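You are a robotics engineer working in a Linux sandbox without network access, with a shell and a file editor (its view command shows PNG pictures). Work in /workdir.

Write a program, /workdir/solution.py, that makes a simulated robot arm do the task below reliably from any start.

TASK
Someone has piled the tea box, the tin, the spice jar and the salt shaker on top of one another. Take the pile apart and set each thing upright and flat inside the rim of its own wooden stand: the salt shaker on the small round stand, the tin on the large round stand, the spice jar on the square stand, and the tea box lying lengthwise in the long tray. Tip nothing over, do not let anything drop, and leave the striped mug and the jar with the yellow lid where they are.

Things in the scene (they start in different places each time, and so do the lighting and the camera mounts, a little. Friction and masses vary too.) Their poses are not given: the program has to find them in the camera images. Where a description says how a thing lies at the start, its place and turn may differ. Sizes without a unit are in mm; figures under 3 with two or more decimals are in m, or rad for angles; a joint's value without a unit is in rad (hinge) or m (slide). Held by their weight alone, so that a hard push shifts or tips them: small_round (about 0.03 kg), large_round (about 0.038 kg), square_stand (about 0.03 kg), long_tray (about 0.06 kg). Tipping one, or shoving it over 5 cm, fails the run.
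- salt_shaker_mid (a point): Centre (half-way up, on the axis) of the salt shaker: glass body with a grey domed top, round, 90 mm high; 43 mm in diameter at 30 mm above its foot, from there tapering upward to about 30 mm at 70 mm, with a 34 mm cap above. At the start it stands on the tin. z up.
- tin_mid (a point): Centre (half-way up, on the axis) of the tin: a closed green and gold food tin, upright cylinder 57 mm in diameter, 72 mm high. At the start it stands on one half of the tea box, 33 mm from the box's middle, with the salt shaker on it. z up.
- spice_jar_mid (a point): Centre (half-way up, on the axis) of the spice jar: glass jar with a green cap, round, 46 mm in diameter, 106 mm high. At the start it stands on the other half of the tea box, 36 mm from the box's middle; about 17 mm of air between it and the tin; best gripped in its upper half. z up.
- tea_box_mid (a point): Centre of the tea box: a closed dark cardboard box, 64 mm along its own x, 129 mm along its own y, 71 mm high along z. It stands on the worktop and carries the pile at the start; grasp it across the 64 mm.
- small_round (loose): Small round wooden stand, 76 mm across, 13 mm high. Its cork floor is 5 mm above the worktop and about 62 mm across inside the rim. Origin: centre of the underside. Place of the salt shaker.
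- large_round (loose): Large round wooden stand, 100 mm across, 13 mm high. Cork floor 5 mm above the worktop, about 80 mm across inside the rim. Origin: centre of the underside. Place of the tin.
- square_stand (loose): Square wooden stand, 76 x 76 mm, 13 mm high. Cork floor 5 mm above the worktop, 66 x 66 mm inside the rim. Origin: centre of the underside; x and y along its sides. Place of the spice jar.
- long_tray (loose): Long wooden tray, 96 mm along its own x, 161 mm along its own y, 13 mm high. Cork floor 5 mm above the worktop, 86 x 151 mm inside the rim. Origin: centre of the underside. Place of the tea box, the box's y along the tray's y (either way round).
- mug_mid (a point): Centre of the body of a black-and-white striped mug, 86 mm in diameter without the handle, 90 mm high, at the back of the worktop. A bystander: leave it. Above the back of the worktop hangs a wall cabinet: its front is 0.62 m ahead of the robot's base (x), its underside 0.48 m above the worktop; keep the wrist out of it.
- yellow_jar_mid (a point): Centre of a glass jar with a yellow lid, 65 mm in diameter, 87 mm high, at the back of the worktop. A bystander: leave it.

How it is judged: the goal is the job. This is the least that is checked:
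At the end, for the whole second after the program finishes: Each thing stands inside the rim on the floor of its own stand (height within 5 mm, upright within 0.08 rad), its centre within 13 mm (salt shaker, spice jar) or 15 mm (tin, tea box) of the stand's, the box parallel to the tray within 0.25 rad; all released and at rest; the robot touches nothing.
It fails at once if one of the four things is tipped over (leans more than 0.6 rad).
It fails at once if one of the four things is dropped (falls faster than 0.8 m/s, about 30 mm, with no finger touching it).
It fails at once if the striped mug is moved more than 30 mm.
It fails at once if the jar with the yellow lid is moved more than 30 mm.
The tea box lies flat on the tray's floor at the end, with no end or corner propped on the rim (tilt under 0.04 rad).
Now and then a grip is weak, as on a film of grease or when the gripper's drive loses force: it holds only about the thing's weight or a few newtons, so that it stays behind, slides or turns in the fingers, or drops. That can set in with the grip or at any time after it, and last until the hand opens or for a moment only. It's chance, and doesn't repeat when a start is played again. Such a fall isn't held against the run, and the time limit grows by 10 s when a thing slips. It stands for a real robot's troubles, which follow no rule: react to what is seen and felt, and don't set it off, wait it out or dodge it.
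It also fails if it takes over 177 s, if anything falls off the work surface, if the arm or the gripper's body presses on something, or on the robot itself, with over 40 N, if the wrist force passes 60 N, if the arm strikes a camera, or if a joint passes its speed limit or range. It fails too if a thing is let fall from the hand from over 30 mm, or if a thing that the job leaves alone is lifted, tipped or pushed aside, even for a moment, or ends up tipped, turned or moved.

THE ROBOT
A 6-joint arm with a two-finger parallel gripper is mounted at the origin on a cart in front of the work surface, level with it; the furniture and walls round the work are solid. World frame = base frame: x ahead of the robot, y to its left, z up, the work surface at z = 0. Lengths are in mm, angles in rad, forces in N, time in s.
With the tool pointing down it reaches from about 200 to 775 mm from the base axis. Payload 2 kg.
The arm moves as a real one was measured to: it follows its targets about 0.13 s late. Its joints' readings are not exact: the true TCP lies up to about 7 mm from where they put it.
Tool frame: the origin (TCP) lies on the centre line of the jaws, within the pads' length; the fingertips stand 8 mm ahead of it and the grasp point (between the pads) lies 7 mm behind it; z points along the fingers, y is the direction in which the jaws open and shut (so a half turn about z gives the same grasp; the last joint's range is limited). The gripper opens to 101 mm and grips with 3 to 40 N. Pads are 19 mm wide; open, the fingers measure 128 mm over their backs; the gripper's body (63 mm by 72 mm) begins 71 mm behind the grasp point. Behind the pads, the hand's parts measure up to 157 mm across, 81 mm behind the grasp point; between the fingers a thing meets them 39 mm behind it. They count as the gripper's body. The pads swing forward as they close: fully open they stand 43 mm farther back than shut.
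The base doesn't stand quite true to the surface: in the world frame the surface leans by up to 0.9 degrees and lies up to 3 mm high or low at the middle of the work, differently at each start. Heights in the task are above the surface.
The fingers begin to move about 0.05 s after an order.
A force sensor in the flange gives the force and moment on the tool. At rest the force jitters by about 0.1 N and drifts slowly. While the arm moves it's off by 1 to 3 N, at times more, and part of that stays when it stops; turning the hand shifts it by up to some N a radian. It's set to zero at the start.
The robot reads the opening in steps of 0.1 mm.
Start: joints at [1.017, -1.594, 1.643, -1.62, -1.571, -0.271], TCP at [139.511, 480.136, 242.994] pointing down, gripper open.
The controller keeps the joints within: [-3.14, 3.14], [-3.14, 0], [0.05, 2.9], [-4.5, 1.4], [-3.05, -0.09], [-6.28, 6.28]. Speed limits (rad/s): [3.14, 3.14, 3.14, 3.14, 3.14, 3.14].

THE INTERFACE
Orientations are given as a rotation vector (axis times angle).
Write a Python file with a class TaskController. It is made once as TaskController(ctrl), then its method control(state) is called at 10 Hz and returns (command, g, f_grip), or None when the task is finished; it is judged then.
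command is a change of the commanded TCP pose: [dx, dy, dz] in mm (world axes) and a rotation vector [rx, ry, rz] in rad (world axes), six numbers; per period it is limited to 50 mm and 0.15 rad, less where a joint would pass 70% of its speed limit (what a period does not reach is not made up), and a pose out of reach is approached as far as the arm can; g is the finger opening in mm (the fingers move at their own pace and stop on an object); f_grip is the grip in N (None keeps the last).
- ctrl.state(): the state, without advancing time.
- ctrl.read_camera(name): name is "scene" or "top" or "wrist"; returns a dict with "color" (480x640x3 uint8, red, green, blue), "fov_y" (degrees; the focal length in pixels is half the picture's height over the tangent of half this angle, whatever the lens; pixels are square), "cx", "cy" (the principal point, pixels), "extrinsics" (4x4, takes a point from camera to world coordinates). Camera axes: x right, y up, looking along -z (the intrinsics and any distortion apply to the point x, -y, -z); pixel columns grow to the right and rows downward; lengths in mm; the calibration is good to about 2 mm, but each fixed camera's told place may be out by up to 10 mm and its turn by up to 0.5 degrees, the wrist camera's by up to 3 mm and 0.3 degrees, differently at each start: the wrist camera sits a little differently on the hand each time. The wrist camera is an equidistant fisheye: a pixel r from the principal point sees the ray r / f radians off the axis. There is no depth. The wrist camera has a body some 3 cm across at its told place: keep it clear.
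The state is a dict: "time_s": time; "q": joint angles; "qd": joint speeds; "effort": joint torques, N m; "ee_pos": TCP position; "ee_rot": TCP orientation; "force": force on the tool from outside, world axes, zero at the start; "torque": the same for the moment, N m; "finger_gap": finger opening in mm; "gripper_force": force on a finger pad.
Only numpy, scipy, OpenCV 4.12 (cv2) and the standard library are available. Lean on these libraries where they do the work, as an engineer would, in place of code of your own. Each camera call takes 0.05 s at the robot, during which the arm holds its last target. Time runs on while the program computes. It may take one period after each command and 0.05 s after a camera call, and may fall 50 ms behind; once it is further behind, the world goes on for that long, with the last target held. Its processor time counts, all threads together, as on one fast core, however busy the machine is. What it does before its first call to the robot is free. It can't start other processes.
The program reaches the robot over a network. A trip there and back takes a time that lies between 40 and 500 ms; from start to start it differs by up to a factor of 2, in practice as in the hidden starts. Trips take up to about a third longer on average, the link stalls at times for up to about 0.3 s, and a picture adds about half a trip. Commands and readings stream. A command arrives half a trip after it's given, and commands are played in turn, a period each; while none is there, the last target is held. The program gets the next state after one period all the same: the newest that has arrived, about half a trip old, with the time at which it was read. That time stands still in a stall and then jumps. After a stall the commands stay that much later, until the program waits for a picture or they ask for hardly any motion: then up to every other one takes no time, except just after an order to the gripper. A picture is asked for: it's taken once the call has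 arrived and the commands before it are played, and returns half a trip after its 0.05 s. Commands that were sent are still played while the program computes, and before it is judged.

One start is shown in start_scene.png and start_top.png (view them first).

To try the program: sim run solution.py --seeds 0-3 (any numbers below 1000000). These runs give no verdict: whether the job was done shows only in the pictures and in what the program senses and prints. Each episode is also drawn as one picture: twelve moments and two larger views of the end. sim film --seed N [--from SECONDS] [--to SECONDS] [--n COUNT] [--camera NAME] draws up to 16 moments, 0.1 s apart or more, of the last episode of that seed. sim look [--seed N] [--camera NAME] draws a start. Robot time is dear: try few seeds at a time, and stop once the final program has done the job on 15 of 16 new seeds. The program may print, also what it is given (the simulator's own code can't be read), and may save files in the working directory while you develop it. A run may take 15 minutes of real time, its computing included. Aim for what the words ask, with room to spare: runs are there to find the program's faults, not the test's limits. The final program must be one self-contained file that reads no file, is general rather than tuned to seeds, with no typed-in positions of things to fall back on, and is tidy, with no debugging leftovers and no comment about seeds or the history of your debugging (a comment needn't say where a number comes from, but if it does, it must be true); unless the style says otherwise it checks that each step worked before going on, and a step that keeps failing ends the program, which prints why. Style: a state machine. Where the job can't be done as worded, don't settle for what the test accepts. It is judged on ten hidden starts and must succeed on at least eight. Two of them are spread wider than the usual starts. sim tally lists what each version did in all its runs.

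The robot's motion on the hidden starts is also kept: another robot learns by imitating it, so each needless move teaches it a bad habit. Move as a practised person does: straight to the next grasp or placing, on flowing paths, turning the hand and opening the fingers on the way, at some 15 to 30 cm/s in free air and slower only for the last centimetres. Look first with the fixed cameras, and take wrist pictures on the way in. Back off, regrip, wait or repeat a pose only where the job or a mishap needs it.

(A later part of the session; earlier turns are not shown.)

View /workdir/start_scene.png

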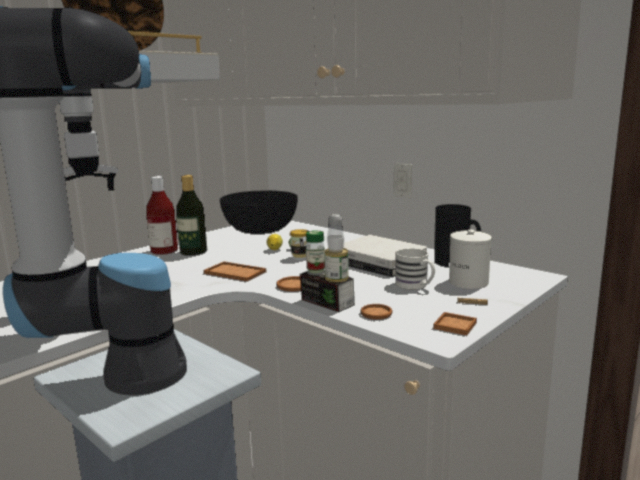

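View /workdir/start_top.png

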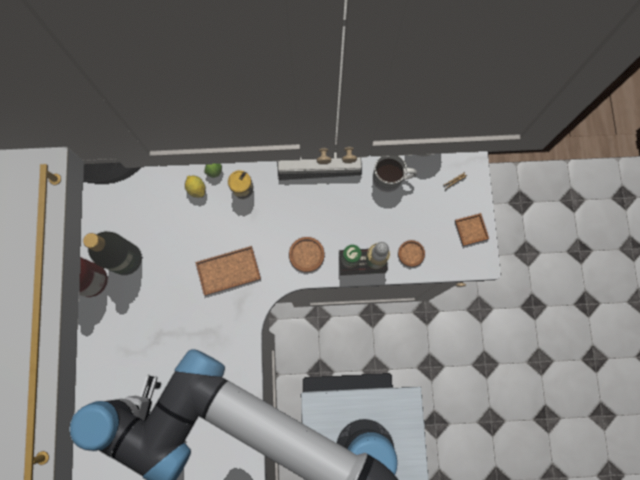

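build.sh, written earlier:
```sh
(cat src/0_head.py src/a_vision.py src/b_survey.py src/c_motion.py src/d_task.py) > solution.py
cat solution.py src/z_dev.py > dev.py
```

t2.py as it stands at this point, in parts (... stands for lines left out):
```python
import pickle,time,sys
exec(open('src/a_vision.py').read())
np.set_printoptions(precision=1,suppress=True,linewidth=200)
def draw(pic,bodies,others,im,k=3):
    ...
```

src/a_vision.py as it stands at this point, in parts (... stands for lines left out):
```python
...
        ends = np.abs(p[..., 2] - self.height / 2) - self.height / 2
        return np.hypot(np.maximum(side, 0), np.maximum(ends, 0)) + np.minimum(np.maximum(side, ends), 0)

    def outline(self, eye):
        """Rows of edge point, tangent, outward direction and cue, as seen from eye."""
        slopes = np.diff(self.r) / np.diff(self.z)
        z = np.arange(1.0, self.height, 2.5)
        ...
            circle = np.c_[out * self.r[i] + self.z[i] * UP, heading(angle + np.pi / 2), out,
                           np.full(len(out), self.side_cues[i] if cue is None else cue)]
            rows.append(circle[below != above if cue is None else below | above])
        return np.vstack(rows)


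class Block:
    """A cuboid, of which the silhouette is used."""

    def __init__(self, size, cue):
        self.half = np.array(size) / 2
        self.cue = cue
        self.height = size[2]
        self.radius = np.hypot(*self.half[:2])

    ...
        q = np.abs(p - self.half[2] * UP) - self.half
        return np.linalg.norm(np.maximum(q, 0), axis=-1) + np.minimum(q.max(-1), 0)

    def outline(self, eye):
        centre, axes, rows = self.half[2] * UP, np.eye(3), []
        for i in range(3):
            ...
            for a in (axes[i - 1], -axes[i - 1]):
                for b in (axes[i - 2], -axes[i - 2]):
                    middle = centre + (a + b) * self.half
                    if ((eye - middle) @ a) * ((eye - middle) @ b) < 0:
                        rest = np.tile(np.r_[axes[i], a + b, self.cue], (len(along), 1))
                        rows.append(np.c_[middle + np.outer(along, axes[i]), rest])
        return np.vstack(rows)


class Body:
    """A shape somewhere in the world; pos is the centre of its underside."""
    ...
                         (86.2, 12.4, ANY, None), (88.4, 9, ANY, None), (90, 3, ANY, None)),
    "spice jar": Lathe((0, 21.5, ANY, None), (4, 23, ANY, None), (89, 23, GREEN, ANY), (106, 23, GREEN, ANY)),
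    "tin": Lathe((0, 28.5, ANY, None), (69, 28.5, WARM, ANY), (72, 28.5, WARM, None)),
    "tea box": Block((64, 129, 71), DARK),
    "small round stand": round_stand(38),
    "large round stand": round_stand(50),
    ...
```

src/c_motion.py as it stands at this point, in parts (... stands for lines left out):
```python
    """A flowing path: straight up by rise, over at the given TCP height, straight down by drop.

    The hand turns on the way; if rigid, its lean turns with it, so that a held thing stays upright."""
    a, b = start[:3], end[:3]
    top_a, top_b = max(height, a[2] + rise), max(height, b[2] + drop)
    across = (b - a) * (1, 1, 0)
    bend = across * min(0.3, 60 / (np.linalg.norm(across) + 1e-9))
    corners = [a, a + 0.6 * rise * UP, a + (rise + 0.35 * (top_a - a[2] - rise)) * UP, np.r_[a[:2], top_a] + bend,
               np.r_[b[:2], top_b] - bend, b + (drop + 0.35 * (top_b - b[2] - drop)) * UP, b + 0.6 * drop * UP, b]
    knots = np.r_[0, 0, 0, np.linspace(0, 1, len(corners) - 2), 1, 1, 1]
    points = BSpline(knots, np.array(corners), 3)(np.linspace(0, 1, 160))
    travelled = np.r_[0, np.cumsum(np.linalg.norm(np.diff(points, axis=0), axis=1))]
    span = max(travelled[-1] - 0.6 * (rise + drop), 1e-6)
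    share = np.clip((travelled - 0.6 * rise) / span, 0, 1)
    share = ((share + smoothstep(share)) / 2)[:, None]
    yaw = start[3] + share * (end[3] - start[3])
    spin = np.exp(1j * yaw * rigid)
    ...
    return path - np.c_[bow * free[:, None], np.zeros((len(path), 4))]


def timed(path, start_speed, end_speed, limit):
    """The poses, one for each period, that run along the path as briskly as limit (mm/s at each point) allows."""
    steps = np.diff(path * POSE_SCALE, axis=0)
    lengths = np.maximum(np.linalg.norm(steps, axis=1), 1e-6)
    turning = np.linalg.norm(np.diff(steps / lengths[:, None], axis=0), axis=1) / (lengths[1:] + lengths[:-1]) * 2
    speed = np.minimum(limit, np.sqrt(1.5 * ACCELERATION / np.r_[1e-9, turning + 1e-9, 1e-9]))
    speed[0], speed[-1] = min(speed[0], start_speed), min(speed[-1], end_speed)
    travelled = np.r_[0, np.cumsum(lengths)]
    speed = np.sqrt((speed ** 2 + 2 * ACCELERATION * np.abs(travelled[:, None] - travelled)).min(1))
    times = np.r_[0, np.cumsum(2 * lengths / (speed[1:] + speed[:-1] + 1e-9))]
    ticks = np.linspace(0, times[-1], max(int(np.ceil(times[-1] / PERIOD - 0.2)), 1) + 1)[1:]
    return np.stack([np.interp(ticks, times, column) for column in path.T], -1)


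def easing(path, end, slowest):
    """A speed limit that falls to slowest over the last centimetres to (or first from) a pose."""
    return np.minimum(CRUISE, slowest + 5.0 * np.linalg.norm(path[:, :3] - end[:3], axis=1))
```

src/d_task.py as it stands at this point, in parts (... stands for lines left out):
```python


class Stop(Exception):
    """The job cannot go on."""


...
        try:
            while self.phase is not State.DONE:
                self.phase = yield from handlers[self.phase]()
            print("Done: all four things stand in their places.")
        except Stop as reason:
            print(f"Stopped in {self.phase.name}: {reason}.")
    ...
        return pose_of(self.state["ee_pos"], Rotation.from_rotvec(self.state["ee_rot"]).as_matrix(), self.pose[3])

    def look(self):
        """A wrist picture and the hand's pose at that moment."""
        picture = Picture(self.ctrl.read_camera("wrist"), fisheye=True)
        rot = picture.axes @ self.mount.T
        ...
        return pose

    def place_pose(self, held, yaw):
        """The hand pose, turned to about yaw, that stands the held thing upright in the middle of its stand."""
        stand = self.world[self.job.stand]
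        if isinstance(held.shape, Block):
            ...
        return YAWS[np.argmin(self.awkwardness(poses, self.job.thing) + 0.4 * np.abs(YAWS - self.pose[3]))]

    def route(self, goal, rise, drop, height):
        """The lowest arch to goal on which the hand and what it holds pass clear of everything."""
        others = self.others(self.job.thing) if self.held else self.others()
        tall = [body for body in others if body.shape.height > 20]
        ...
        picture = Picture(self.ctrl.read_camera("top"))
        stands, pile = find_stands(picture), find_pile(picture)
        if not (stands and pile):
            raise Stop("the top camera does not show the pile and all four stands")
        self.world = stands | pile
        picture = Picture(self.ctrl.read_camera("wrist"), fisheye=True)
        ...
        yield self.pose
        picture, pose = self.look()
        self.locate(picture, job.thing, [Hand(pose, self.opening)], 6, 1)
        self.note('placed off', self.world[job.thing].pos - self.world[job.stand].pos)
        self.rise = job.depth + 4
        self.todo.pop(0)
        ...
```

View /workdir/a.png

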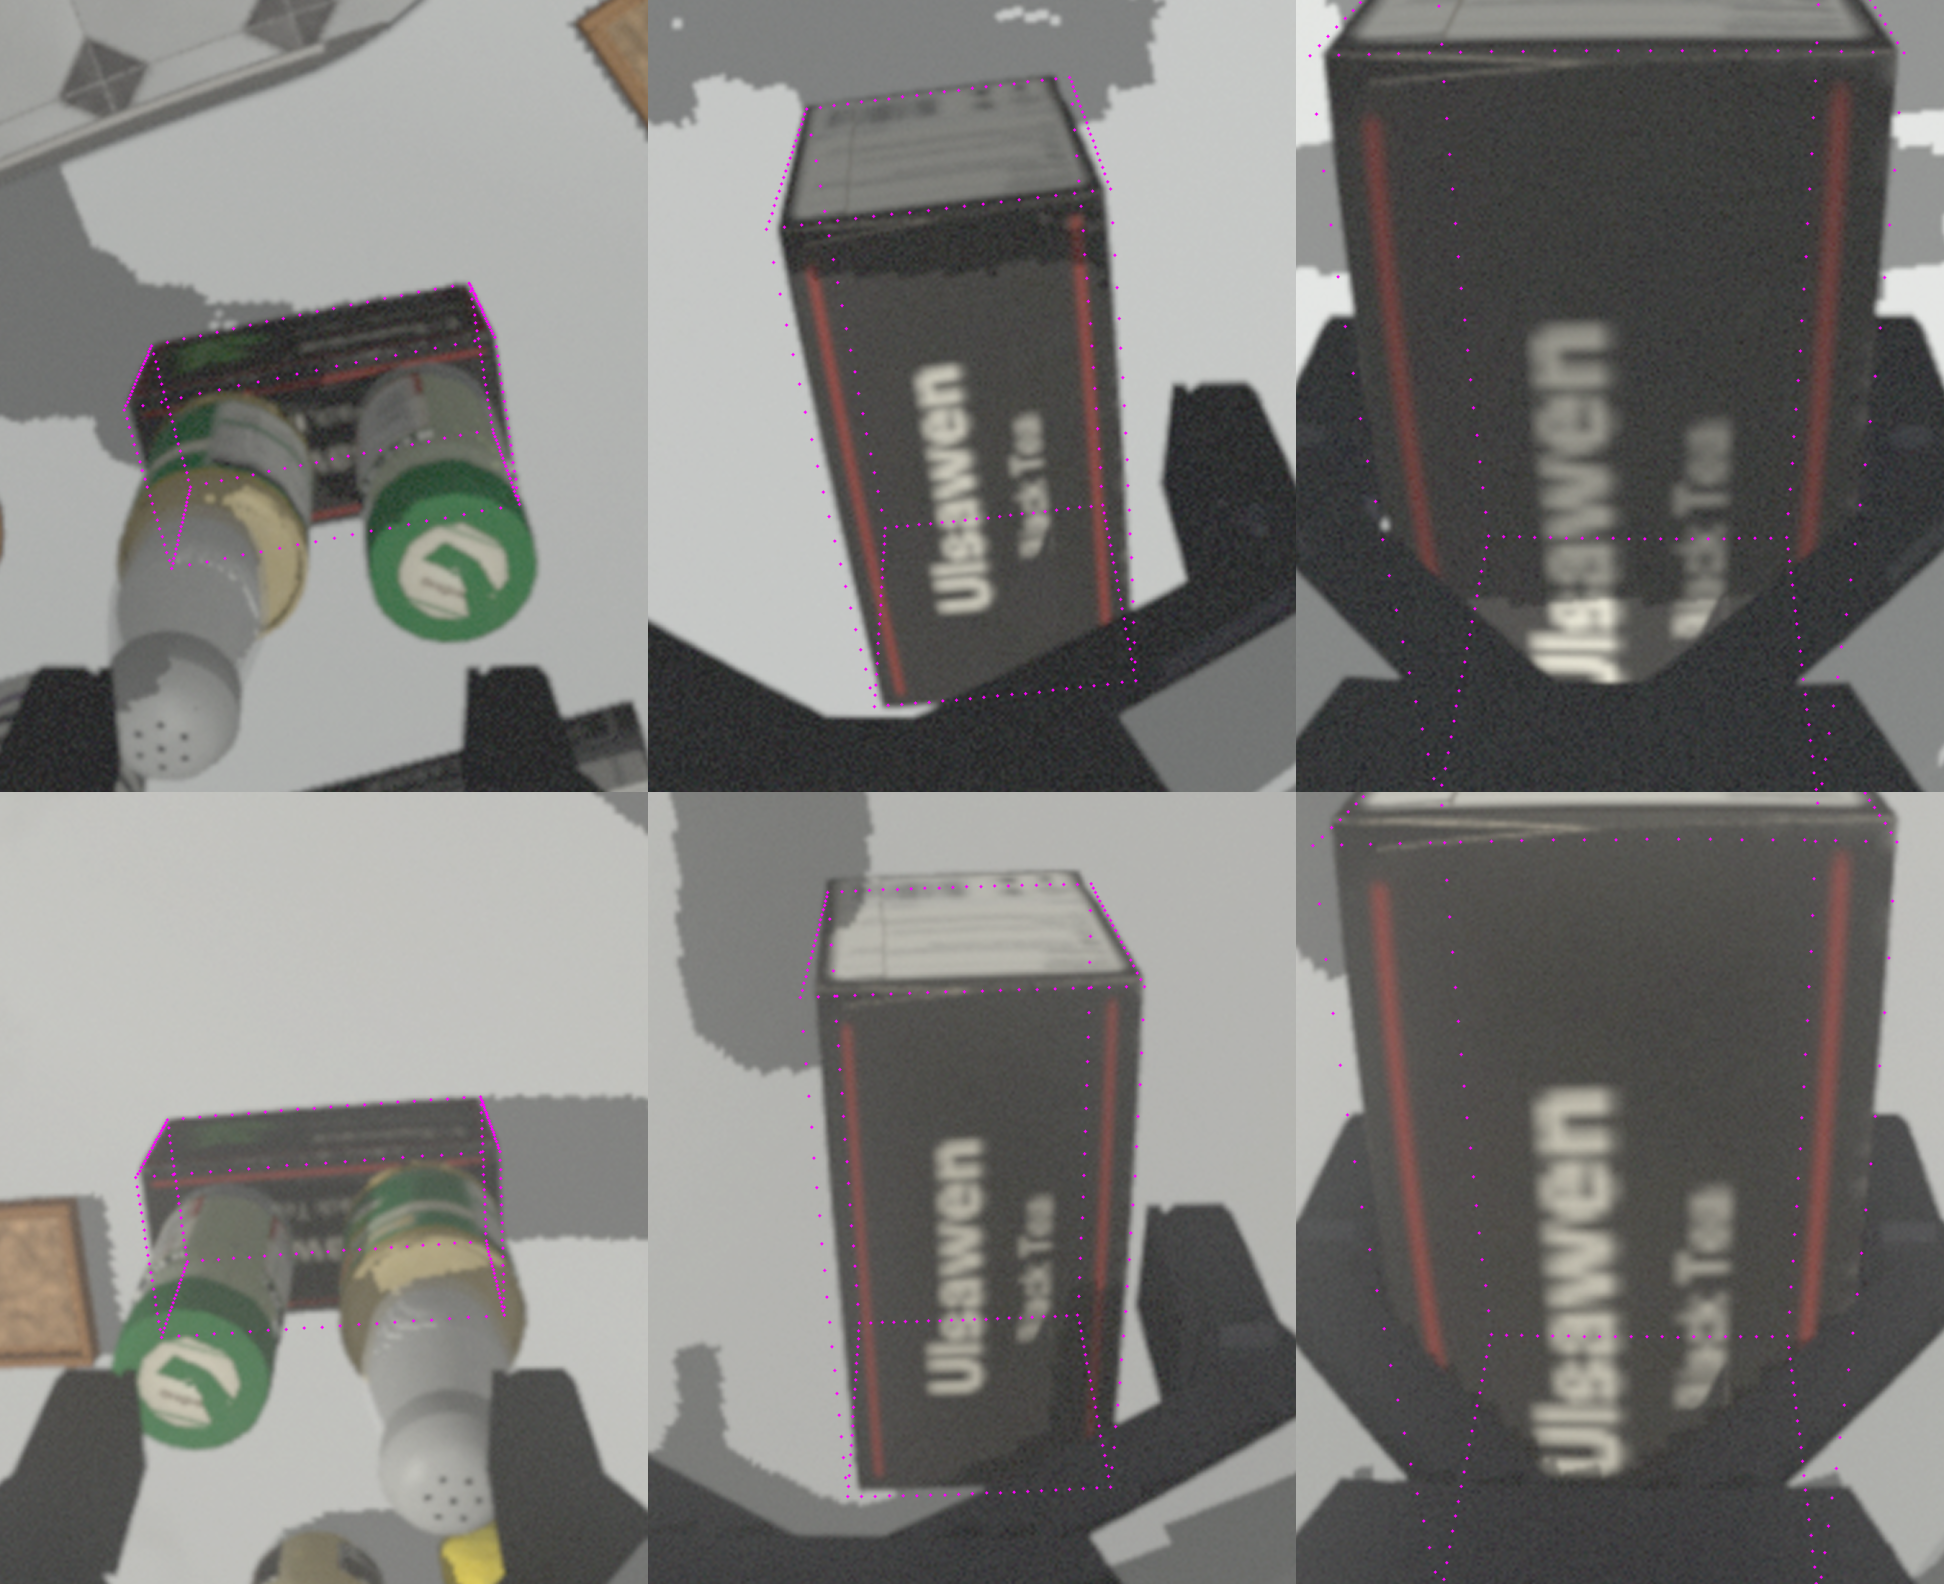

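```bash
cd /workdir; python3 - <<'E'
s=open('src/a_vision.py').read()
s=s.replace('''    """A cuboid, of which the silhouette is used."""

    def __init__(self, size, cue):
        self.half = np.array(size) / 2
        self.cue = cue
''','''    """A cuboid. It shows its silhouette and, if its ends are pale, the top edges of those."""

    def __init__(self, size, cue=ANY, pale_ends=False):
        self.half = np.array(size) / 2
        self.cue, self.pale_ends = cue, pale_ends
''')
s=s.replace('''                    if ((eye - middle) @ a) * ((eye - middle) @ b) < 0:
                        rest = np.tile(np.r_[axes[i], a + b, self.cue], (len(along), 1))
                        rows.append(np.c_[middle + np.outer(along, axes[i]), rest])
''','''                    faces_seen = int((eye - middle) @ a > 0) + int((eye - middle) @ b > 0)
                    end_top = self.pale_ends and i == 0 and a[2] > 0
                    if faces_seen == 1 or (faces_seen == 2 and end_top):
                        rest = np.r_[axes[i], a + b if faces_seen == 1 else b, self.cue]
                        rows.append(np.c_[middle + np.outer(along, axes[i]), np.tile(rest, (len(along), 1))])
''')
s=s.replace('Block((64, 129, 71), DARK)','Block((60.5, 127, 71), DARK, pale_ends=True)')
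s=s.replace("        return np.vstack(rows)\n\n\nclass Body","        return np.vstack(rows or [np.empty((0, 10))])\n\n\nclass Body")
open('src/a_vision.py','w').write(s)

s=open('src/c_motion.py').read()
a=s.index('def timed(');b=s.index('def easing')
s=s[:a]+'''def timed(path, start_speed, end_speed, limit):
    """Where along the path (fractional indices) each period ends, going as briskly as limit allows."""
    steps = np.diff(path * POSE_SCALE, axis=0)
    lengths = np.maximum(np.linalg.norm(steps, axis=1), 1e-6)
    turning = np.linalg.norm(np.diff(steps / lengths[:, None], axis=0), axis=1) / (lengths[1:] + lengths[:-1]) * 2
    speed = np.minimum(limit, np.sqrt(1.5 * ACCELERATION / np.r_[1e-9, turning + 1e-9, 1e-9]))
    speed[0], speed[-1] = min(speed[0], start_speed), min(speed[-1], end_speed)
    travelled = np.r_[0, np.cumsum(lengths)]
    speed = np.sqrt((speed ** 2 + 2 * ACCELERATION * np.abs(travelled[:, None] - travelled)).min(1))
    times = np.r_[0, np.cumsum(2 * lengths / (speed[1:] + speed[:-1] + 1e-9))]
    ticks = np.linspace(0, times[-1], max(int(np.ceil(times[-1] / PERIOD - 0.2)), 1) + 1)[1:]
    return np.interp(ticks, times, np.arange(len(path)))


def along(path, index):
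    return np.stack([np.interp(index, np.arange(len(path)), column) for column in path.T], -1)


def bent(path, goal, straight):
    """The path led over to a corrected goal, all but the last straight mm taking part in the change."""
    remaining = np.linalg.norm(path[:, :3] - path[-1, :3], axis=1)
    share = smoothstep((remaining[0] - remaining) / max(remaining[0] - straight, 0.4 * remaining[0]))
    return path + share[:, None] * (goal - path[-1])


'''+s[b:]
s=s.replace('''    a, b = start[:3], end[:3]
    top_a, top_b = max(height, a[2] + rise), max(height, b[2] + drop)
    across = (b - a) * (1, 1, 0)
    bend = across * min(0.3, 60 / (np.linalg.norm(across) + 1e-9))
    corners = [a, a + 0.6 * rise * UP, a + (rise + 0.35 * (top_a - a[2] - rise)) * UP, np.r_[a[:2], top_a] + bend,
               np.r_[b[:2], top_b] - bend, b + (drop + 0.35 * (top_b - b[2] - drop)) * UP, b + 0.6 * drop * UP, b]
''','''    a, b = start[:3], end[:3]
    across = (b - a) * (1, 1, 0)
    span = np.linalg.norm(across) + 1e-9
    bend, round_off = across * min(0.3, 70 / span), min(15.0, 0.1 * span)
    halves = []
    for point, upright, inwards in ((a, rise, bend), (b, drop, -bend)):
        top = max(height - point[2], upright + round_off)
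        side = [0 * UP, 0.4 * upright * UP, 0.8 * upright * UP, (upright + top) / 2 * UP, top * UP + inwards]
        halves.append(point + np.array(side if upright else np.outer([0, 0.5, 1], side[-1])))
    corners = np.vstack([halves[0], halves[1][::-1]])
''').replace("np.array(corners), 3)","corners, 3)").replace('''    span = max(travelled[-1] - 0.6 * (rise + drop), 1e-6)
    share = np.clip((travelled - 0.6 * rise) / span, 0, 1)
''','''    share = np.clip((travelled - 0.8 * rise) / max(travelled[-1] - 0.8 * (rise + drop), 1e-6), 0, 1)
''').replace("np.linspace(0, 1, 160)","np.linspace(0, 1, 200)")
open('src/c_motion.py','w').write(s)
E
cat > src/d_task.py <<'E'


# ---------------------------------------------------------------- the job

@dataclass(frozen=True)
class Job:
    thing: str
    stand: str
    width: float  # between the pads
    depth: float  # of the fingertips below the top of the thing
    play: float  # between thing and rim


JOBS = (Job("salt shaker", "small round stand", 35.5, 36.0, 9.5),
        Job("spice jar", "square stand", 46.0, 40.0, 10.0),
        Job("tin", "large round stand", 57.0, 36.0, 11.5),
        Job("tea box", "long tray", 64.0, 33.0, 11.0))

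STAND_FLOOR = 5.0
SPARE_OPENING, SQUEEZE = 22.0, 5.0  # beyond a thing's width when open, and short of it when gripping
CARRY_GRIP, LANDING_GRIP = 14.0, 6.0
CLEARANCE = 18.0
SAG = 22.0  # room under a carried thing, beyond the clearance, in case it slides in the fingers
LOOK_SPEED = 110.0
TOUCH_FORCE, KNOCK_FORCE = 2.5, 12.0
FOUND = 0.5  # share of a model's edges that must agree with the picture
MAX_TRIES = 5

# The camera hangs on the robot's side or the right side of the hand, away from the tall bottles.
YAWS = np.radians(np.arange(170, 291, 10))
TILTS = np.radians([0, 5, 10, 15, 20])

# The back of the worktop, under the cabinet, up to the height of the mug: paths keep out of it.
BACK = Body(Block((400, 2000, 90)), (815, 0, 0))


class State(Enum):
    SURVEY = auto()
    APPROACH = auto()
    GRASP = auto()
    CARRY = auto()
    SET_DOWN = auto()
    RELEASE = auto()
    FIND = auto()
    WITHDRAW = auto()
    DONE = auto()


class Mishap(Exception):
    """A step did not work; the thing must be found and taken again."""


class Stop(Exception):
    """The job cannot go on."""


class TaskController:
    def __init__(self, ctrl):
        self.ctrl = ctrl
        self.steps = self.run()
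        self.phase = State.SURVEY
        self.state = None
        self.pose = np.zeros(6)
        self.stride = np.zeros(6)
        self.lifts = deque(maxlen=5)
        self.opening, self.grip = 100.0, CARRY_GRIP
        self.todo = list(JOBS)
        self.tries = 0
        self.world = {}
        self.held = None
        self.mount = None
        self.eye_error = np.zeros(3)
        self.pile_seen = False
        self.rise = 0.0

    def control(self, state):
        self.state = state
        target = next(self.steps, None)
        if target is None:
            return None
        self.lifts.append(state["force"][2])
        turn = Rotation.from_matrix(orientation(target) @ orientation(self.pose).T).as_rotvec()
        self.stride, self.pose = target - self.pose, target
        return np.r_[self.stride[:3], turn], self.opening, self.grip

    def run(self):
        """The state machine: each handler yields a pose for each period and returns the next state."""
        handlers = {State.SURVEY: self.survey, State.APPROACH: self.approach, State.GRASP: self.grasp,
                    State.CARRY: self.carry, State.SET_DOWN: self.set_down, State.RELEASE: self.release,
                    State.FIND: self.find, State.WITHDRAW: self.withdraw}
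        try:
            while self.phase is not State.DONE:
                try:
                    self.phase = yield from handlers[self.phase]()
                except Mishap as mishap:
                    print(f"{self.phase.name}: {mishap}.")
                    self.tries += 1
                    if self.tries >= MAX_TRIES:
                        raise Stop(f"{MAX_TRIES} tries with the {self.job.thing} have failed") from mishap
                    self.phase = State.FIND
            print("Done: all four things stand in their places.")
        except Stop as reason:
            print(f"Stopped: {reason}.")

    def note(self, *a):
        pass

    # ------------------------------------------------------------ sensing

    @property
    def job(self):
        return self.todo[0]

    def others(self, *names):
        return [body for name, body in self.world.items() if name not in names]

    def measured(self):
        return pose_of(self.state["ee_pos"], Rotation.from_rotvec(self.state["ee_rot"]).as_matrix(), self.pose[3])

    def pushed_up(self):
        """How much harder the hand is pushed up than in the last half second."""
        return self.state["force"][2] - np.median(self.lifts)

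    def check_grip(self):
        if self.held and self.state["finger_gap"] < self.opening + 1:
            raise Mishap(f"the {self.job.thing} has slipped from the fingers")

    def look(self):
        """A wrist picture and the hand's pose at that moment."""
        picture = Picture(self.ctrl.read_camera("wrist"), fisheye=True)
        rot = picture.axes @ self.mount.rot.T
        pose = pose_of(picture.eye - rot @ self.mount.pos, rot, self.pose[3])
        picture.eye = picture.eye + rot @ self.eye_error
        return picture, pose

    def locate(self, picture, name, blockers, reach, rise):
        """Correct where a standing body is believed to be; returns whether it was seen."""
        others = self.others(name, self.job.thing if self.held else None) + blockers
        body = search(picture, self.world[name], others, level_shifts(reach))
        turn = 0.1 * isinstance(body.shape, Block)
        (body,), agreement = refine(picture, [body], others, standing(3, rise, turn))
        self.note('locate', name, body.pos, 'moved', body.pos - self.world[name].pos, np.degrees(body.yaw), agreement)
        if agreement >= FOUND:
            self.world[name] = body
        return agreement >= FOUND

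    def locate_pile(self, picture, blockers):
        """Correct the overview, whose error is much the same for everything in it."""
        for name, reach, rise, followers in (("spice jar", 32, 8, list(self.world)), ("tin", 14, 1, ["salt shaker"]),
                                             ("tea box", 10, 0.5, [])):
            before = self.world[name].pos
            self.locate(picture, name, blockers, reach, rise)
            for other in followers:
                if other != name:
                    self.world[other] = self.world[other].shifted(self.world[name].pos - before)

    def check_hold(self, picture, pose):
        """See whether the held thing has slid or turned in the fingers, and take that into account."""
        hand, rot = Hand(pose, self.job.width), orientation(pose)
        expected = in_world(self.held, pose)
        freedom = np.array([np.r_[1.5 * rot[:, 0], 0, 0, 0], np.r_[rot[:, 1], 0, 0, 0], np.r_[1.5 * UP, 0, 0, 0],
                            np.r_[0, 0, 0, 0.02 * rot[:, 1]]])
        (body,), agreement = refine(picture, [expected], [hand], freedom, windows=(4, 3))
        self.note('held', in_hand(body, pose).middle - self.held.middle, np.degrees(body.lean), agreement)

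    # ------------------------------------------------------------ planning

    def grasp_pose(self, yaw, tilt):
        body = self.world[self.job.thing]
        pose = np.r_[0, 0, 0, yaw, tilt * heading(yaw)[:2]]
        between_pads = body.pos + (body.shape.height - self.job.depth + PAD_LENGTH / 2) * body.rot[:, 2]
        pose[:3] = between_pads - orientation(pose)[:, 2] * (fingertip(self.job.width) - PAD_LENGTH / 2)
        return pose

    def place_pose(self, held, yaw):
        """The hand pose, turned to about yaw, that stands the held thing upright in the middle of its stand."""
        stand = self.world[self.job.stand]
        if isinstance(held.shape, Block):
            rot = stand.rot @ held.rot.T
            if rot[:, 0] @ heading(yaw) < 0:
                rot = turned(np.pi) @ rot
        else:
            rot = Rotation.align_vectors(UP, held.rot[:, 2] * (1, -1, -1))[0].as_matrix() * (1, -1, -1)
            rot = turned(yaw) @ rot
        return pose_of(stand.pos + STAND_FLOOR * UP - rot @ held.pos, rot, yaw)

    def awkwardness(self, poses):
        """A cost for each of the poses: how near neighbours come there, and the furniture above it."""
        opening = self.job.width + SPARE_OPENING
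        near = Hand(poses, opening).clearance(self.others(self.job.thing))
        intrusion = Hand(raised(poses, 60), opening).intrusion().sum(-1)
        return 0.15 * np.maximum(CLEARANCE - near, 0) + 0.08 * intrusion

    def choose_grasp(self):
        body = self.world[self.job.thing]
        if isinstance(body.shape, Block):
            return 1.5 * np.pi + wrap(body.yaw - np.pi, np.pi), 0.0
        options = [(yaw, tilt) for yaw in YAWS for tilt in TILTS]
        poses = np.array([self.grasp_pose(*option) for option in options])
        yaws, tilts = np.array(options).T
        cost = self.awkwardness(poses) + 0.4 * np.abs(yaws - self.pose[3]) + 2 * tilts
        poses[:, :3] += self.world[self.job.stand].pos + STAND_FLOOR * UP - body.pos
        return options[np.argmin(cost + 0.5 * self.awkwardness(poses))]

    def choose_place(self):
        if isinstance(self.held.shape, Block):
            return self.pose[3]
        poses = np.array([self.place_pose(self.held, yaw) for yaw in YAWS])
        return YAWS[np.argmin(self.awkwardness(poses) + 0.4 * np.abs(YAWS - self.pose[3]))]

    def route(self, goal, rise, drop):
        """The lowest arch to goal on which the hand and what it holds pass clear of everything."""
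        obstacles = [BACK] + [body for body in self.others(self.job.thing if self.held else None)
                              if body.shape.height > 20]
        opening = self.job.width + SPARE_OPENING * (not self.held)
        lowest = min(self.pose[2] + rise, goal[2] + drop)
        best = None
        for height in lowest + np.arange(0, 200, 15):
            path = arch(self.pose, goal, rise, drop, height, rigid=bool(self.held))
            poses = path[::4]
            room = Hand(poses, opening).clearance(obstacles)
            if self.held:
                foot = self.held.shape.footprint() @ self.held.rot.T + self.held.pos
                points = poses[:, None, :3] + foot @ np.swapaxes(orientation(poses), 1, 2)
                sag = np.minimum(SAG, 0.6 * np.linalg.norm(poses[:, :2] - self.pose[:2], axis=1))
                points[..., 2] -= sag[:, None]
                room = np.min([room] + [body.distance(points).min(1) for body in obstacles], axis=0)
            wanted = np.min([np.full(len(poses), CLEARANCE)] + [
                min(room[end], 5) - 3 + 0.3 * np.linalg.norm(poses[:, :2] - poses[end, :2], axis=1)
                for end in (0, -1)], axis=0)
            lack = (wanted - room).max()
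            if best is None or lack < best[0] - 1:
                best = lack, path
            if lack <= 0:
                break
        path = drawn_back(best[1], opening)
        self.note('route', best[0], path[:, 2].max(), Hand(path, opening).intrusion().max(0))
        return path

    # ------------------------------------------------------------ moving

    def travel(self, path, look_distance, first_speed):
        """Run along a path, and take a wrist picture look_distance before its end.

        Returns the picture, the hand's pose in it, and the rest of the path."""
        start = self.pose
        remaining = np.linalg.norm(path[:, :3] - path[-1, :3], axis=1)
        far = np.flatnonzero(remaining > look_distance)
        view = far[-1] if len(far) else 1
        lead = path[:view + 1]
        for pose in along(lead, timed(lead, 0, LOOK_SPEED, easing(lead, start, first_speed))):
            self.check_grip()
            if not self.held and np.linalg.norm(pose[:3] - start[:3]) >= self.rise:
                self.opening = self.job.width + SPARE_OPENING
            yield pose
        picture, pose = self.look()
        rest = path[view:]
        onward = timed(rest, 0.7 * LOOK_SPEED, 0, 0.7 * LOOK_SPEED)[0]
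        yield along(rest, onward)
        return picture, pose, along(rest, np.linspace(onward, len(rest) - 1, 60))

    # ------------------------------------------------------------ states

    def survey(self):
        """Find everything from above, and see from the fingertips how the wrist camera really sits."""
        self.pose = self.measured()
        picture = Picture(self.ctrl.read_camera("top"))
        stands, pile = find_stands(picture), find_pile(picture)
        if not (stands and pile):
            raise Stop("the top camera does not show the pile and all four stands")
        self.world = stands | pile
        picture = Picture(self.ctrl.read_camera("wrist"), fisheye=True)
        self.mount = in_hand(Body(None, picture.eye, picture.axes), self.pose)
        rot = orientation(self.pose)
        nominal = pads(self.pose, self.state["finger_gap"])
        found, agreement = refine(picture, nominal, [], np.c_[rot.T * [[3], [3], [1]], np.zeros((3, 3))], (14, 10, 6, 3))
        self.eye_error = (nominal[0].pos - found[0].pos) @ rot
        self.note('eye', self.eye_error, agreement)
        yield self.pose
        return State.APPROACH

    def approach(self):
        """Bring the open fingers round the thing, correcting the aim by a picture on the way in."""
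        job = self.job
        yaw, tilt = self.choose_grasp()
        self.note('grasp', job.thing, np.degrees([yaw, tilt]))
        look_distance = job.depth + (40 if self.pile_seen else 55)
        path = self.route(self.grasp_pose(yaw, tilt), self.rise, job.depth + 15)
        picture, pose, rest = yield from self.travel(path, look_distance, 100)
        self.rise = 0.0
        blockers = [Hand(pose, self.opening)]
        if not self.pile_seen:
            self.locate_pile(picture, blockers)
            self.pile_seen = True
        if not self.locate(picture, job.thing, blockers, 12, 1):
            raise Mishap(f"the {job.thing} is not where it was expected")
        body = self.world[job.thing]
        if isinstance(body.shape, Block):
            yaw += wrap(body.yaw - np.pi / 2 - yaw, np.pi)
        rest = bent(rest, self.grasp_pose(yaw, tilt), job.depth)
        self.rise = job.depth + 5
        for pose in along(rest, timed(rest, LOOK_SPEED, 0, easing(rest, rest[-1], 40))):
            if self.pushed_up() > KNOCK_FORCE:
                raise Mishap(f"a finger has met something on the way down to the {job.thing}")
            yield pose
        return State.GRASP

    def grasp(self):
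        """Close the fingers and check that they stop at the thing's width."""
        job = self.job
        self.opening, self.grip = job.width - SQUEEZE, CARRY_GRIP
        for _ in range(12):
            yield self.pose
            if self.state["gripper_force"] > 0.5 * CARRY_GRIP:
                break
        self.note('gap', self.state["finger_gap"], self.state["gripper_force"], self.pushed_up())
        if abs(self.state["finger_gap"] - job.width) > 3.5:
            raise Mishap(f"the fingers have not closed on the {job.thing}")
        self.held = in_hand(self.world[job.thing], self.pose)
        return State.CARRY

    def carry(self):
        """Take the thing to just above its stand, checking both in a picture on the way down."""
        job = self.job
        yaw = self.choose_place()
        path = self.route(self.place_pose(self.held, yaw), job.depth, 55)
        picture, pose, rest = yield from self.travel(path, 70, 70)
        self.check_grip()
        self.check_hold(picture, pose)
        self.locate(picture, job.stand, [Hand(pose, job.width), in_world(self.held, pose)], 20, 4)
        goal = self.place_pose(self.held, yaw)
        rest = bent(rest, raised(goal, 4), 20)
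        self.floor = goal[2]
        for pose in along(rest, timed(rest, LOOK_SPEED, 12, easing(rest, rest[-1], 18))):
            self.check_grip()
            if pose[2] < goal[2] + 20:
                self.grip = LANDING_GRIP
            if self.pushed_up() > 2 * TOUCH_FORCE:
                break
            yield pose
        return State.SET_DOWN

    def set_down(self):
        """Lower the last millimetres until the stand is felt to bear the thing."""
        base, read_at = np.median(self.lifts), None
        while self.state["force"][2] < base + TOUCH_FORCE:
            self.check_grip()
            if self.pose[2] < self.floor - 10:
                self.note('no touch')
                break
            fresh, read_at = self.state["time_s"] != read_at, self.state["time_s"]
            yield raised(self.pose, -fresh * (0.5 if abs(self.pose[2] - self.floor + 0.5) < 1.5 else 1.0))
        self.note('touch', self.state["ee_pos"][2] - self.floor, self.pose[2] - self.floor, self.state["force"][2] - base)
        return State.RELEASE

    def release(self):
        """Let go, and see that the thing stands inside the rim."""
        job = self.job
        self.opening = job.width + SPARE_OPENING
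        touch = raised(self.pose, min(self.state["ee_pos"][2] - self.pose[2], 3))
        self.world[job.thing], self.held = in_world(self.held, self.measured()), None
        self.rise = job.depth + 5
        yield touch
        yield touch
        picture, pose = self.look()
        hand = Hand(pose, self.opening)
        self.locate(picture, job.stand, [hand], 6, 1)
        self.locate(picture, job.thing, [hand], 6, 1)
        self.note('placed off', self.world[job.thing].pos - self.world[job.stand].pos)
        self.todo.pop(0)
        self.tries = 0
        return State.APPROACH if self.todo else State.WITHDRAW

    def find(self):
        job = self.job
        lost = self.measured()
        self.note('lost at', lost[:3])
        self.held = None
        self.opening = job.width + SPARE_OPENING
        for share in (0.6, 0.4):
            yield self.pose + share * self.stride * (1, 1, self.stride[2] > 0, 1, 1, 1)
        stayed = np.linalg.norm(lost[:2] - self.world[job.thing].pos[:2]) < 40
        self.rise = 0.0
        if stayed and self.tries < 2:
            return State.APPROACH
        goal = np.r_[min(lost[0], 520), lost[1], 260, self.pose[3], 0, 0]
        path = self.route(goal, 40, 0)
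        yield from along(path, timed(path, 0, 0, CRUISE))
        for _ in range(3):
            yield self.pose
        self.look()
        self.ctrl.read_camera("top")
        raise Stop("lost")

    def withdraw(self):
        """Lift the hand clear of the last thing."""
        path = drawn_back(np.linspace(self.pose, raised(self.pose, self.rise + 20), 40), self.opening)
        yield from along(path, timed(path, 0, 0, easing(path, self.pose, 100)))
        return State.DONE
E
python3 - <<'E'
s=open('/workdir/src/a_vision.py').read()
s=s.replace('''    def outline(self, eye):
        """Rows of edge''','''    def footprint(self):
        return self.radius * heading(np.linspace(0, 2 * np.pi, 12, endpoint=False))

    def outline(self, eye):
        """Rows of edge''')
s=s.replace('''    def outline(self, eye):
        centre,''','''    def footprint(self):
        return np.array([(x, y, 0) for x in (-1, 0, 1) for y in (-1, -0.5, 0, 0.5, 1)]) * self.half

    def outline(self, eye):
        centre,''')
open('/workdir/src/a_vision.py','w').write(s)
E
printf 'from collections import deque\nfrom dataclasses import dataclass\nfrom enum import Enum, auto\n\n' > src/0_head.py
sh build.sh; sim run dev.py --seeds 1,3,14
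```

```text
seed 1: ran (33.52 s)
  peaks (forces smoothed over 0.04 s; joint_speed as a share of its limit): {'wrist_N': 17.7, 'joint_speed': 0.42}
  printed:
    log 074304
    0.0 eye [-0.4  1.8  0.4] 0.54
    0.4 grasp salt shaker [170.   5.]
    0.4 route -9.65 264.26 [ 0.  14.1]
    3.5 locate spice jar [ 574.  -129.1   75.6] moved [  6.  -19.1   4.6] 0.0 0.83
    3.5 locate tin [560.2 -62.6  75.6] moved [7.4 0.9 0. ] 0.0 0.9
    3.5 locate tea box [566.5 -98.3   4.6] moved [ 3.6 -3.4 -0. ] 14.73 0.83
    3.5 locate salt shaker [563.2 -66.5 147.5] moved [ 3.1 -3.9 -0.1] 0.0 0.81
    4.9 gap 33.63 12.28 4.43
    4.9 route -3.0 285.94 [1. 0.]
    6.6 held [-1.2 -0.1  0.4] 0.36 0.77
    6.6 locate small round stand [ 479.3 -156.4    1. ] moved [ 3.3  2.6 -3.6] 90.0 0.96
    7.6 touch 4.13 1.0 16.95
    7.8 locate small round stand [ 479.3 -156.7    0.9] moved [-0.1 -0.3 -0.1] 90.0 0.99
    7.8 locate salt shaker [ 481.8 -157.4    9.6] moved [ 2.  -0.7 -0.6] 0.0 0.81
    7.8 placed off [ 2.6 -0.6  8.7]
    7.8 grasp spice jar [250.  20.]
    7.8 route -1.63 204.95 [0. 0.]
    9.2 locate spice jar [ 579.3 -130.    75.6] moved [ 5.3 -0.9  0. ] 0.0 0.94
    11.2 gap 46.06 13.54 4.25
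    11.2 route -3.0 280.36 [0. 0.]
    13.7 held [0.3 0.4 0.4] 0.68 0.72
    13.7 locate square stand [557.  236.2   2.9] moved [ 3.9  5.8 -1.7] 74.66 1.0
    14.8 touch 2.19 0.0 4.07
    15.0 locate square stand [557.5 236.2   2.8] moved [ 0.5 -0.  -0.1] 74.69 0.97
    15.0 locate spice jar [556.6 235.2   9.6] moved [-0.3 -1.  -0.5] -0.0 0.56
    15.0 placed off [-0.9 -1.   6.8]
    15.0 grasp tin [250.  10.]
    15.0 route -6.3 171.21 [0. 0.]
    17.1 locate tin [559.4 -60.1  74.9] moved [-0.7  2.5 -0.7] 0.0 0.79
    18.3 gap 56.89 13.86 5.79
    18.3 route -3.0 159.21 [0. 0.]
    CARRY: the tin has slipped from the fingers.
    19.0 lost at [559.6 -66.7 148.3]
    19.2 grasp tin [250.  10.]
    19.2 route -9.01 169.38 [0. 0.]
    19.9 locate tin [565.7 -56.9  75.1] moved [6.3 3.2 0.2] 0.0 0.81
    21.1 gap 56.89 14.08 4.57
    21.1 route -3.0 159.34 [0. 0.]
    22.9 held [ 1.3  0.1 -0.2] 0.66 0.77
    22.9 locate large round stand [ 535.3 -294.4    1.6] moved [ 1.8  2.2 -3. ] 90.0 0.97
    23.9 touch 3.71 1.0 11.24
    24.1 locate large round stand [ 536.  -294.4    1.7] moved [0.7 0.  0.1] 90.0 0.86
    24.1 locate tin [ 536.2 -294.8   10.2] moved [ 0.9 -0.5 -0.1] -0.0 0.74
    24.1 placed off [ 0.2 -0.4  8.5]
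    24.1 grasp tea box [284.7   0. ]
    24.1 route -3.0 100.48 [0. 0.]
    25.9 locate tea box [569.5 -96.2   4.3] moved [ 3.   2.1 -0.3] 13.14 0.81
    27.1 gap 63.95 15.69 4.59
    27.1 route -0.6 188.45 [0. 0.]
    29.9 held [-1.   0.1  0.9] 0.48 0.62
    29.9 locate long tray [460.3 379.7   3.8] moved [ 4.6  5.4 -0.8] 175.74 1.0
    31.1 touch 1.84 -0.5 12.02
    31.3 locate long tray [460.1 379.5   3.6] moved [-0.2 -0.2 -0.2] 175.53 1.0
    31.3 locate tea box [460.3 381.2  10.1] moved [-0.1  1.3 -0.5] -3.87 0.84
    31.3 placed off [0.3 1.6 6.5]
    Done: all four things stand in their places.
    cpu [ 44.   53.   61.9  67.1  88.5 114.1]
seed 3: ran (31.12 s)
  peaks (forces smoothed over 0.04 s; joint_speed as a share of its limit): {'wrist_N': 13.95, 'joint_speed': 0.42}
  printed:
    log 0fd01b
    0.0 eye [-1.8 -0.1  0.2] 0.46
    0.4 grasp salt shaker [170.  10.]
    0.4 route -9.63 264.37 [ 0.  14.1]
    3.5 locate spice jar [580.1 -13.8  69.7] moved [ 6.1  4.2 -1.3] 0.0 0.8
    3.5 locate tin [574.3 -83.3  69.9] moved [ 1.5 -0.9  0.2] 0.0 0.93
    3.5 locate tea box [580.3 -48.3  -1.3] moved [4.  1.2 0. ] 177.43 0.87
    3.5 locate salt shaker [571.8 -79.3 142.1] moved [-2.5  3.9  0.2] 0.0 0.75
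    4.8 gap 34.43 12.25 4.98
    4.8 route -2.65 245.07 [0. 0.]
    6.6 held [-1.2 -0.3 -0.4] 0.2 0.73
    6.6 locate small round stand [ 548.9 -340.1   -1.3] moved [-7.2  3.2  0. ] 90.0 0.98
    8.1 touch 0.03 -1.5 7.58
    8.3 locate small round stand [ 549.5 -340.7   -1.4] moved [ 0.6 -0.6 -0.1] 90.0 0.97
    8.3 locate salt shaker [ 550.8 -340.9    4. ] moved [ 1.7 -0.7  0.2] 0.0 0.76
    8.3 placed off [ 1.3 -0.1  5.4]
    8.3 grasp spice jar [230.  15.]
    8.3 route -9.01 201.69 [0. 0.]
    10.7 locate spice jar [581.5  -8.1  69.7] moved [1.5 5.7 0. ] 0.0 0.71
    12.0 gap 45.94 14.43 3.44
    12.0 route -0.46 259.41 [0. 0.]
    13.9 held [ 0.4  0.5 -0.2] 0.07 0.52
    13.9 locate square stand [ 545.7 -230.3   -1.8] moved [-4.8  4.9 -0.4] 97.42 1.0
    15.6 touch -0.54 -2.0 5.43
    15.8 locate square stand [ 546.  -230.6   -1.4] moved [ 0.3 -0.3  0.4] 97.45 0.96
    15.8 locate spice jar [ 542.6 -234.9    2.7] moved [-3.1 -4.6 -0. ] 0.0 0.62
    15.8 placed off [-3.4 -4.3  4. ]
    15.8 grasp tin [230.  10.]
    15.8 route -9.01 165.35 [0. 0.]
    17.4 locate tin [577.9 -76.7  70.2] moved [3.6 6.6 0.3] 0.0 0.76
    18.6 gap 56.89 14.53 4.54
    18.6 route -3.0 151.89 [0. 0.]
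    20.4 held [0.1 0.2 0. ] 0.08 0.46
    20.4 locate large round stand [506.4 188.3  -1.3] moved [-2.1  5.4 -0. ] 90.0 0.94
    21.7 touch 0.44 -1.0 10.98
    21.9 locate large round stand [505.5 187.7  -1.4] moved [-0.9 -0.6 -0. ] 90.0 0.88
    21.9 locate tin [503.2 183.4   3.9] moved [-3.3 -5.  -0.2] 0.0 0.68
    21.9 placed off [-2.3 -4.3  5.2]
    21.9 grasp tea box [267.4   0. ]
    21.9 route -3.0 94.44 [0. 0.]
    23.7 locate tea box [575.6 -46.5  -2.1] moved [-4.7  1.8 -0.8] 177.36 0.7
    24.9 gap 64.18 14.51 5.58
    24.9 route -3.0 167.4 [0. 0.]
    27.4 held [-0.5 -0.1  0.1] 0.35 0.44
    27.4 locate long tray [525.9 366.   -0.5] moved [-2.   5.8  0.8] 168.58 0.95
    28.7 touch 0.42 -1.0 7.51
    28.9 locate long tray [525.2 365.6  -0.1] moved [-0.7 -0.4  0.4] 168.53 0.97
    28.9 locate tea box [526.3 366.7   4.9] moved [ 0.4  0.6 -0. ] 168.47 0.63
    28.9 placed off [1.1 1.1 5. ]
    Done: all four things stand in their places.
    cpu [ 42.6  55.8  58.5  64.3  91.5 146.6]
seed 14: ran (37.03 s)
  peaks (forces smoothed over 0.04 s; joint_speed as a share of its limit): {'wrist_N': 14.92, 'joint_speed': 0.39}
  printed:
    log 742356
    0.0 eye [-0.3 -0.7  0.5] 0.52
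    0.5 grasp salt shaker [170.   5.]
    0.5 route -9.65 264.26 [ 0.  14.1]
    2.7 locate spice jar [518.8 490.3  70.4] moved [ 10.8 -11.7  -0.6] 0.0 0.83
    2.7 locate tin [537.  422.6  70.5] moved [-3.1 -2.1  0. ] 0.0 0.65
    2.7 locate tea box [530.7 455.5  -0.6] moved [ 0.8 -0.5  0. ] -164.04 0.84
    2.7 locate salt shaker [544.5 413.8 142.5] moved [ 7.5 -8.8  0.1] 0.0 0.69
    4.1 gap 32.38 11.21 5.59
    4.1 route -3.0 246.63 [0. 0.]
    7.7 held [ 0.  -0.6  0.1] 0.05 0.36
    7.7 locate small round stand [ 569.6 -344.6    2.3] moved [-11.2  -0.4   2.9] 90.0 0.89
    8.9 touch 1.86 -0.5 9.78
    9.2 locate small round stand [ 569.9 -344.6    2.8] moved [0.2 0.  0.5] 90.0 0.83
    9.2 locate salt shaker [ 566.  -345.1    9.2] moved [-3.9 -0.5  0.1] 0.01 0.56
    9.2 placed off [-3.9 -0.6  6.5]
    9.2 grasp spice jar [250.   5.]
    9.2 route -9.03 202.1 [0. 0.]
    13.3 locate spice jar [520.2 493.6  70.2] moved [ 1.4  3.3 -0.2] 0.0 0.56
    14.5 gap 45.94 14.92 2.31
    14.5 route -0.38 259.74 [0. 0.]
    16.6 held [ 0.7 -0.2  0.4] 0.9 0.57
    16.6 locate square stand [499.3 228.9  -0.2] moved [-5.6  1.2  0.4] 111.18 1.0
    18.1 touch -0.63 -2.0 6.14
    18.3 locate square stand [499.5 228.9   0.2] moved [0.3 0.  0.4] 111.12 0.98
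    18.3 locate spice jar [499.5 227.3   4.3] moved [ 0.1 -1.7  0.1] 0.0 0.68
    18.3 placed off [-0.1 -1.6  4.1]
    18.3 grasp tin [250.   0.]
    18.3 route -9.1 165.73 [0. 0.]
    20.0 locate tin [539.5 428.7  70.4] moved [ 2.4  6.1 -0. ] 0.0 0.75
    21.4 gap 56.89 15.45 3.9
    21.4 route -3.0 196.88 [0. 0.]
    24.5 held [ 1.  -0.3 -1.1] 0.96 0.74
    24.5 locate large round stand [ 512.8 -128.8    0.2] moved [-9.2  0.5  0.8] 180.0 0.98
    25.8 touch 1.06 -1.0 6.48
    26.0 locate large round stand [ 512.8 -129.     0.6] moved [-0.  -0.3  0.3] 180.0 0.97
    26.0 locate tin [ 513.5 -128.5    6.7] moved [0.7 0.2 0.4] 0.0 0.77
    26.0 placed off [0.7 0.6 6.1]
    26.0 grasp tea box [286.   0.]
    26.0 route -10.75 124.87 [0. 0.]
    29.3 locate tea box [527.7 459.1   0.2] moved [-3.   3.6  0.8] -163.64 0.77
    30.4 gap 63.84 17.49 2.16
    30.4 route -7.96 199.06 [0. 0.]
    33.1 held [-0.3  0.2 -0. ] 0.11 0.49
    33.1 locate long tray [524.5  39.3   1.2] moved [-8.   0.2  1.7] 165.38 0.98
    34.5 touch 0.31 -1.5 13.68
    34.7 locate long tray [524.8  39.    1.7] moved [ 0.2 -0.2  0.5] 165.18 0.99
    34.7 locate tea box [524.7  39.6   6.2] moved [-0.2  0.3 -0.3] 165.22 0.64
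    34.7 placed off [-0.1  0.5  4.5]
    Done: all four things stand in their places.
    cpu [ 56.2  56.7  57.1  67.8  93.3 117.6]
seed 1 drawn, picture: /workdir/pics/film_46_1.png
seed 3 drawn, picture: /workdir/pics/film_46_3.png
seed 14 drawn, picture: /workdir/pics/film_46_14.png
3 run
```

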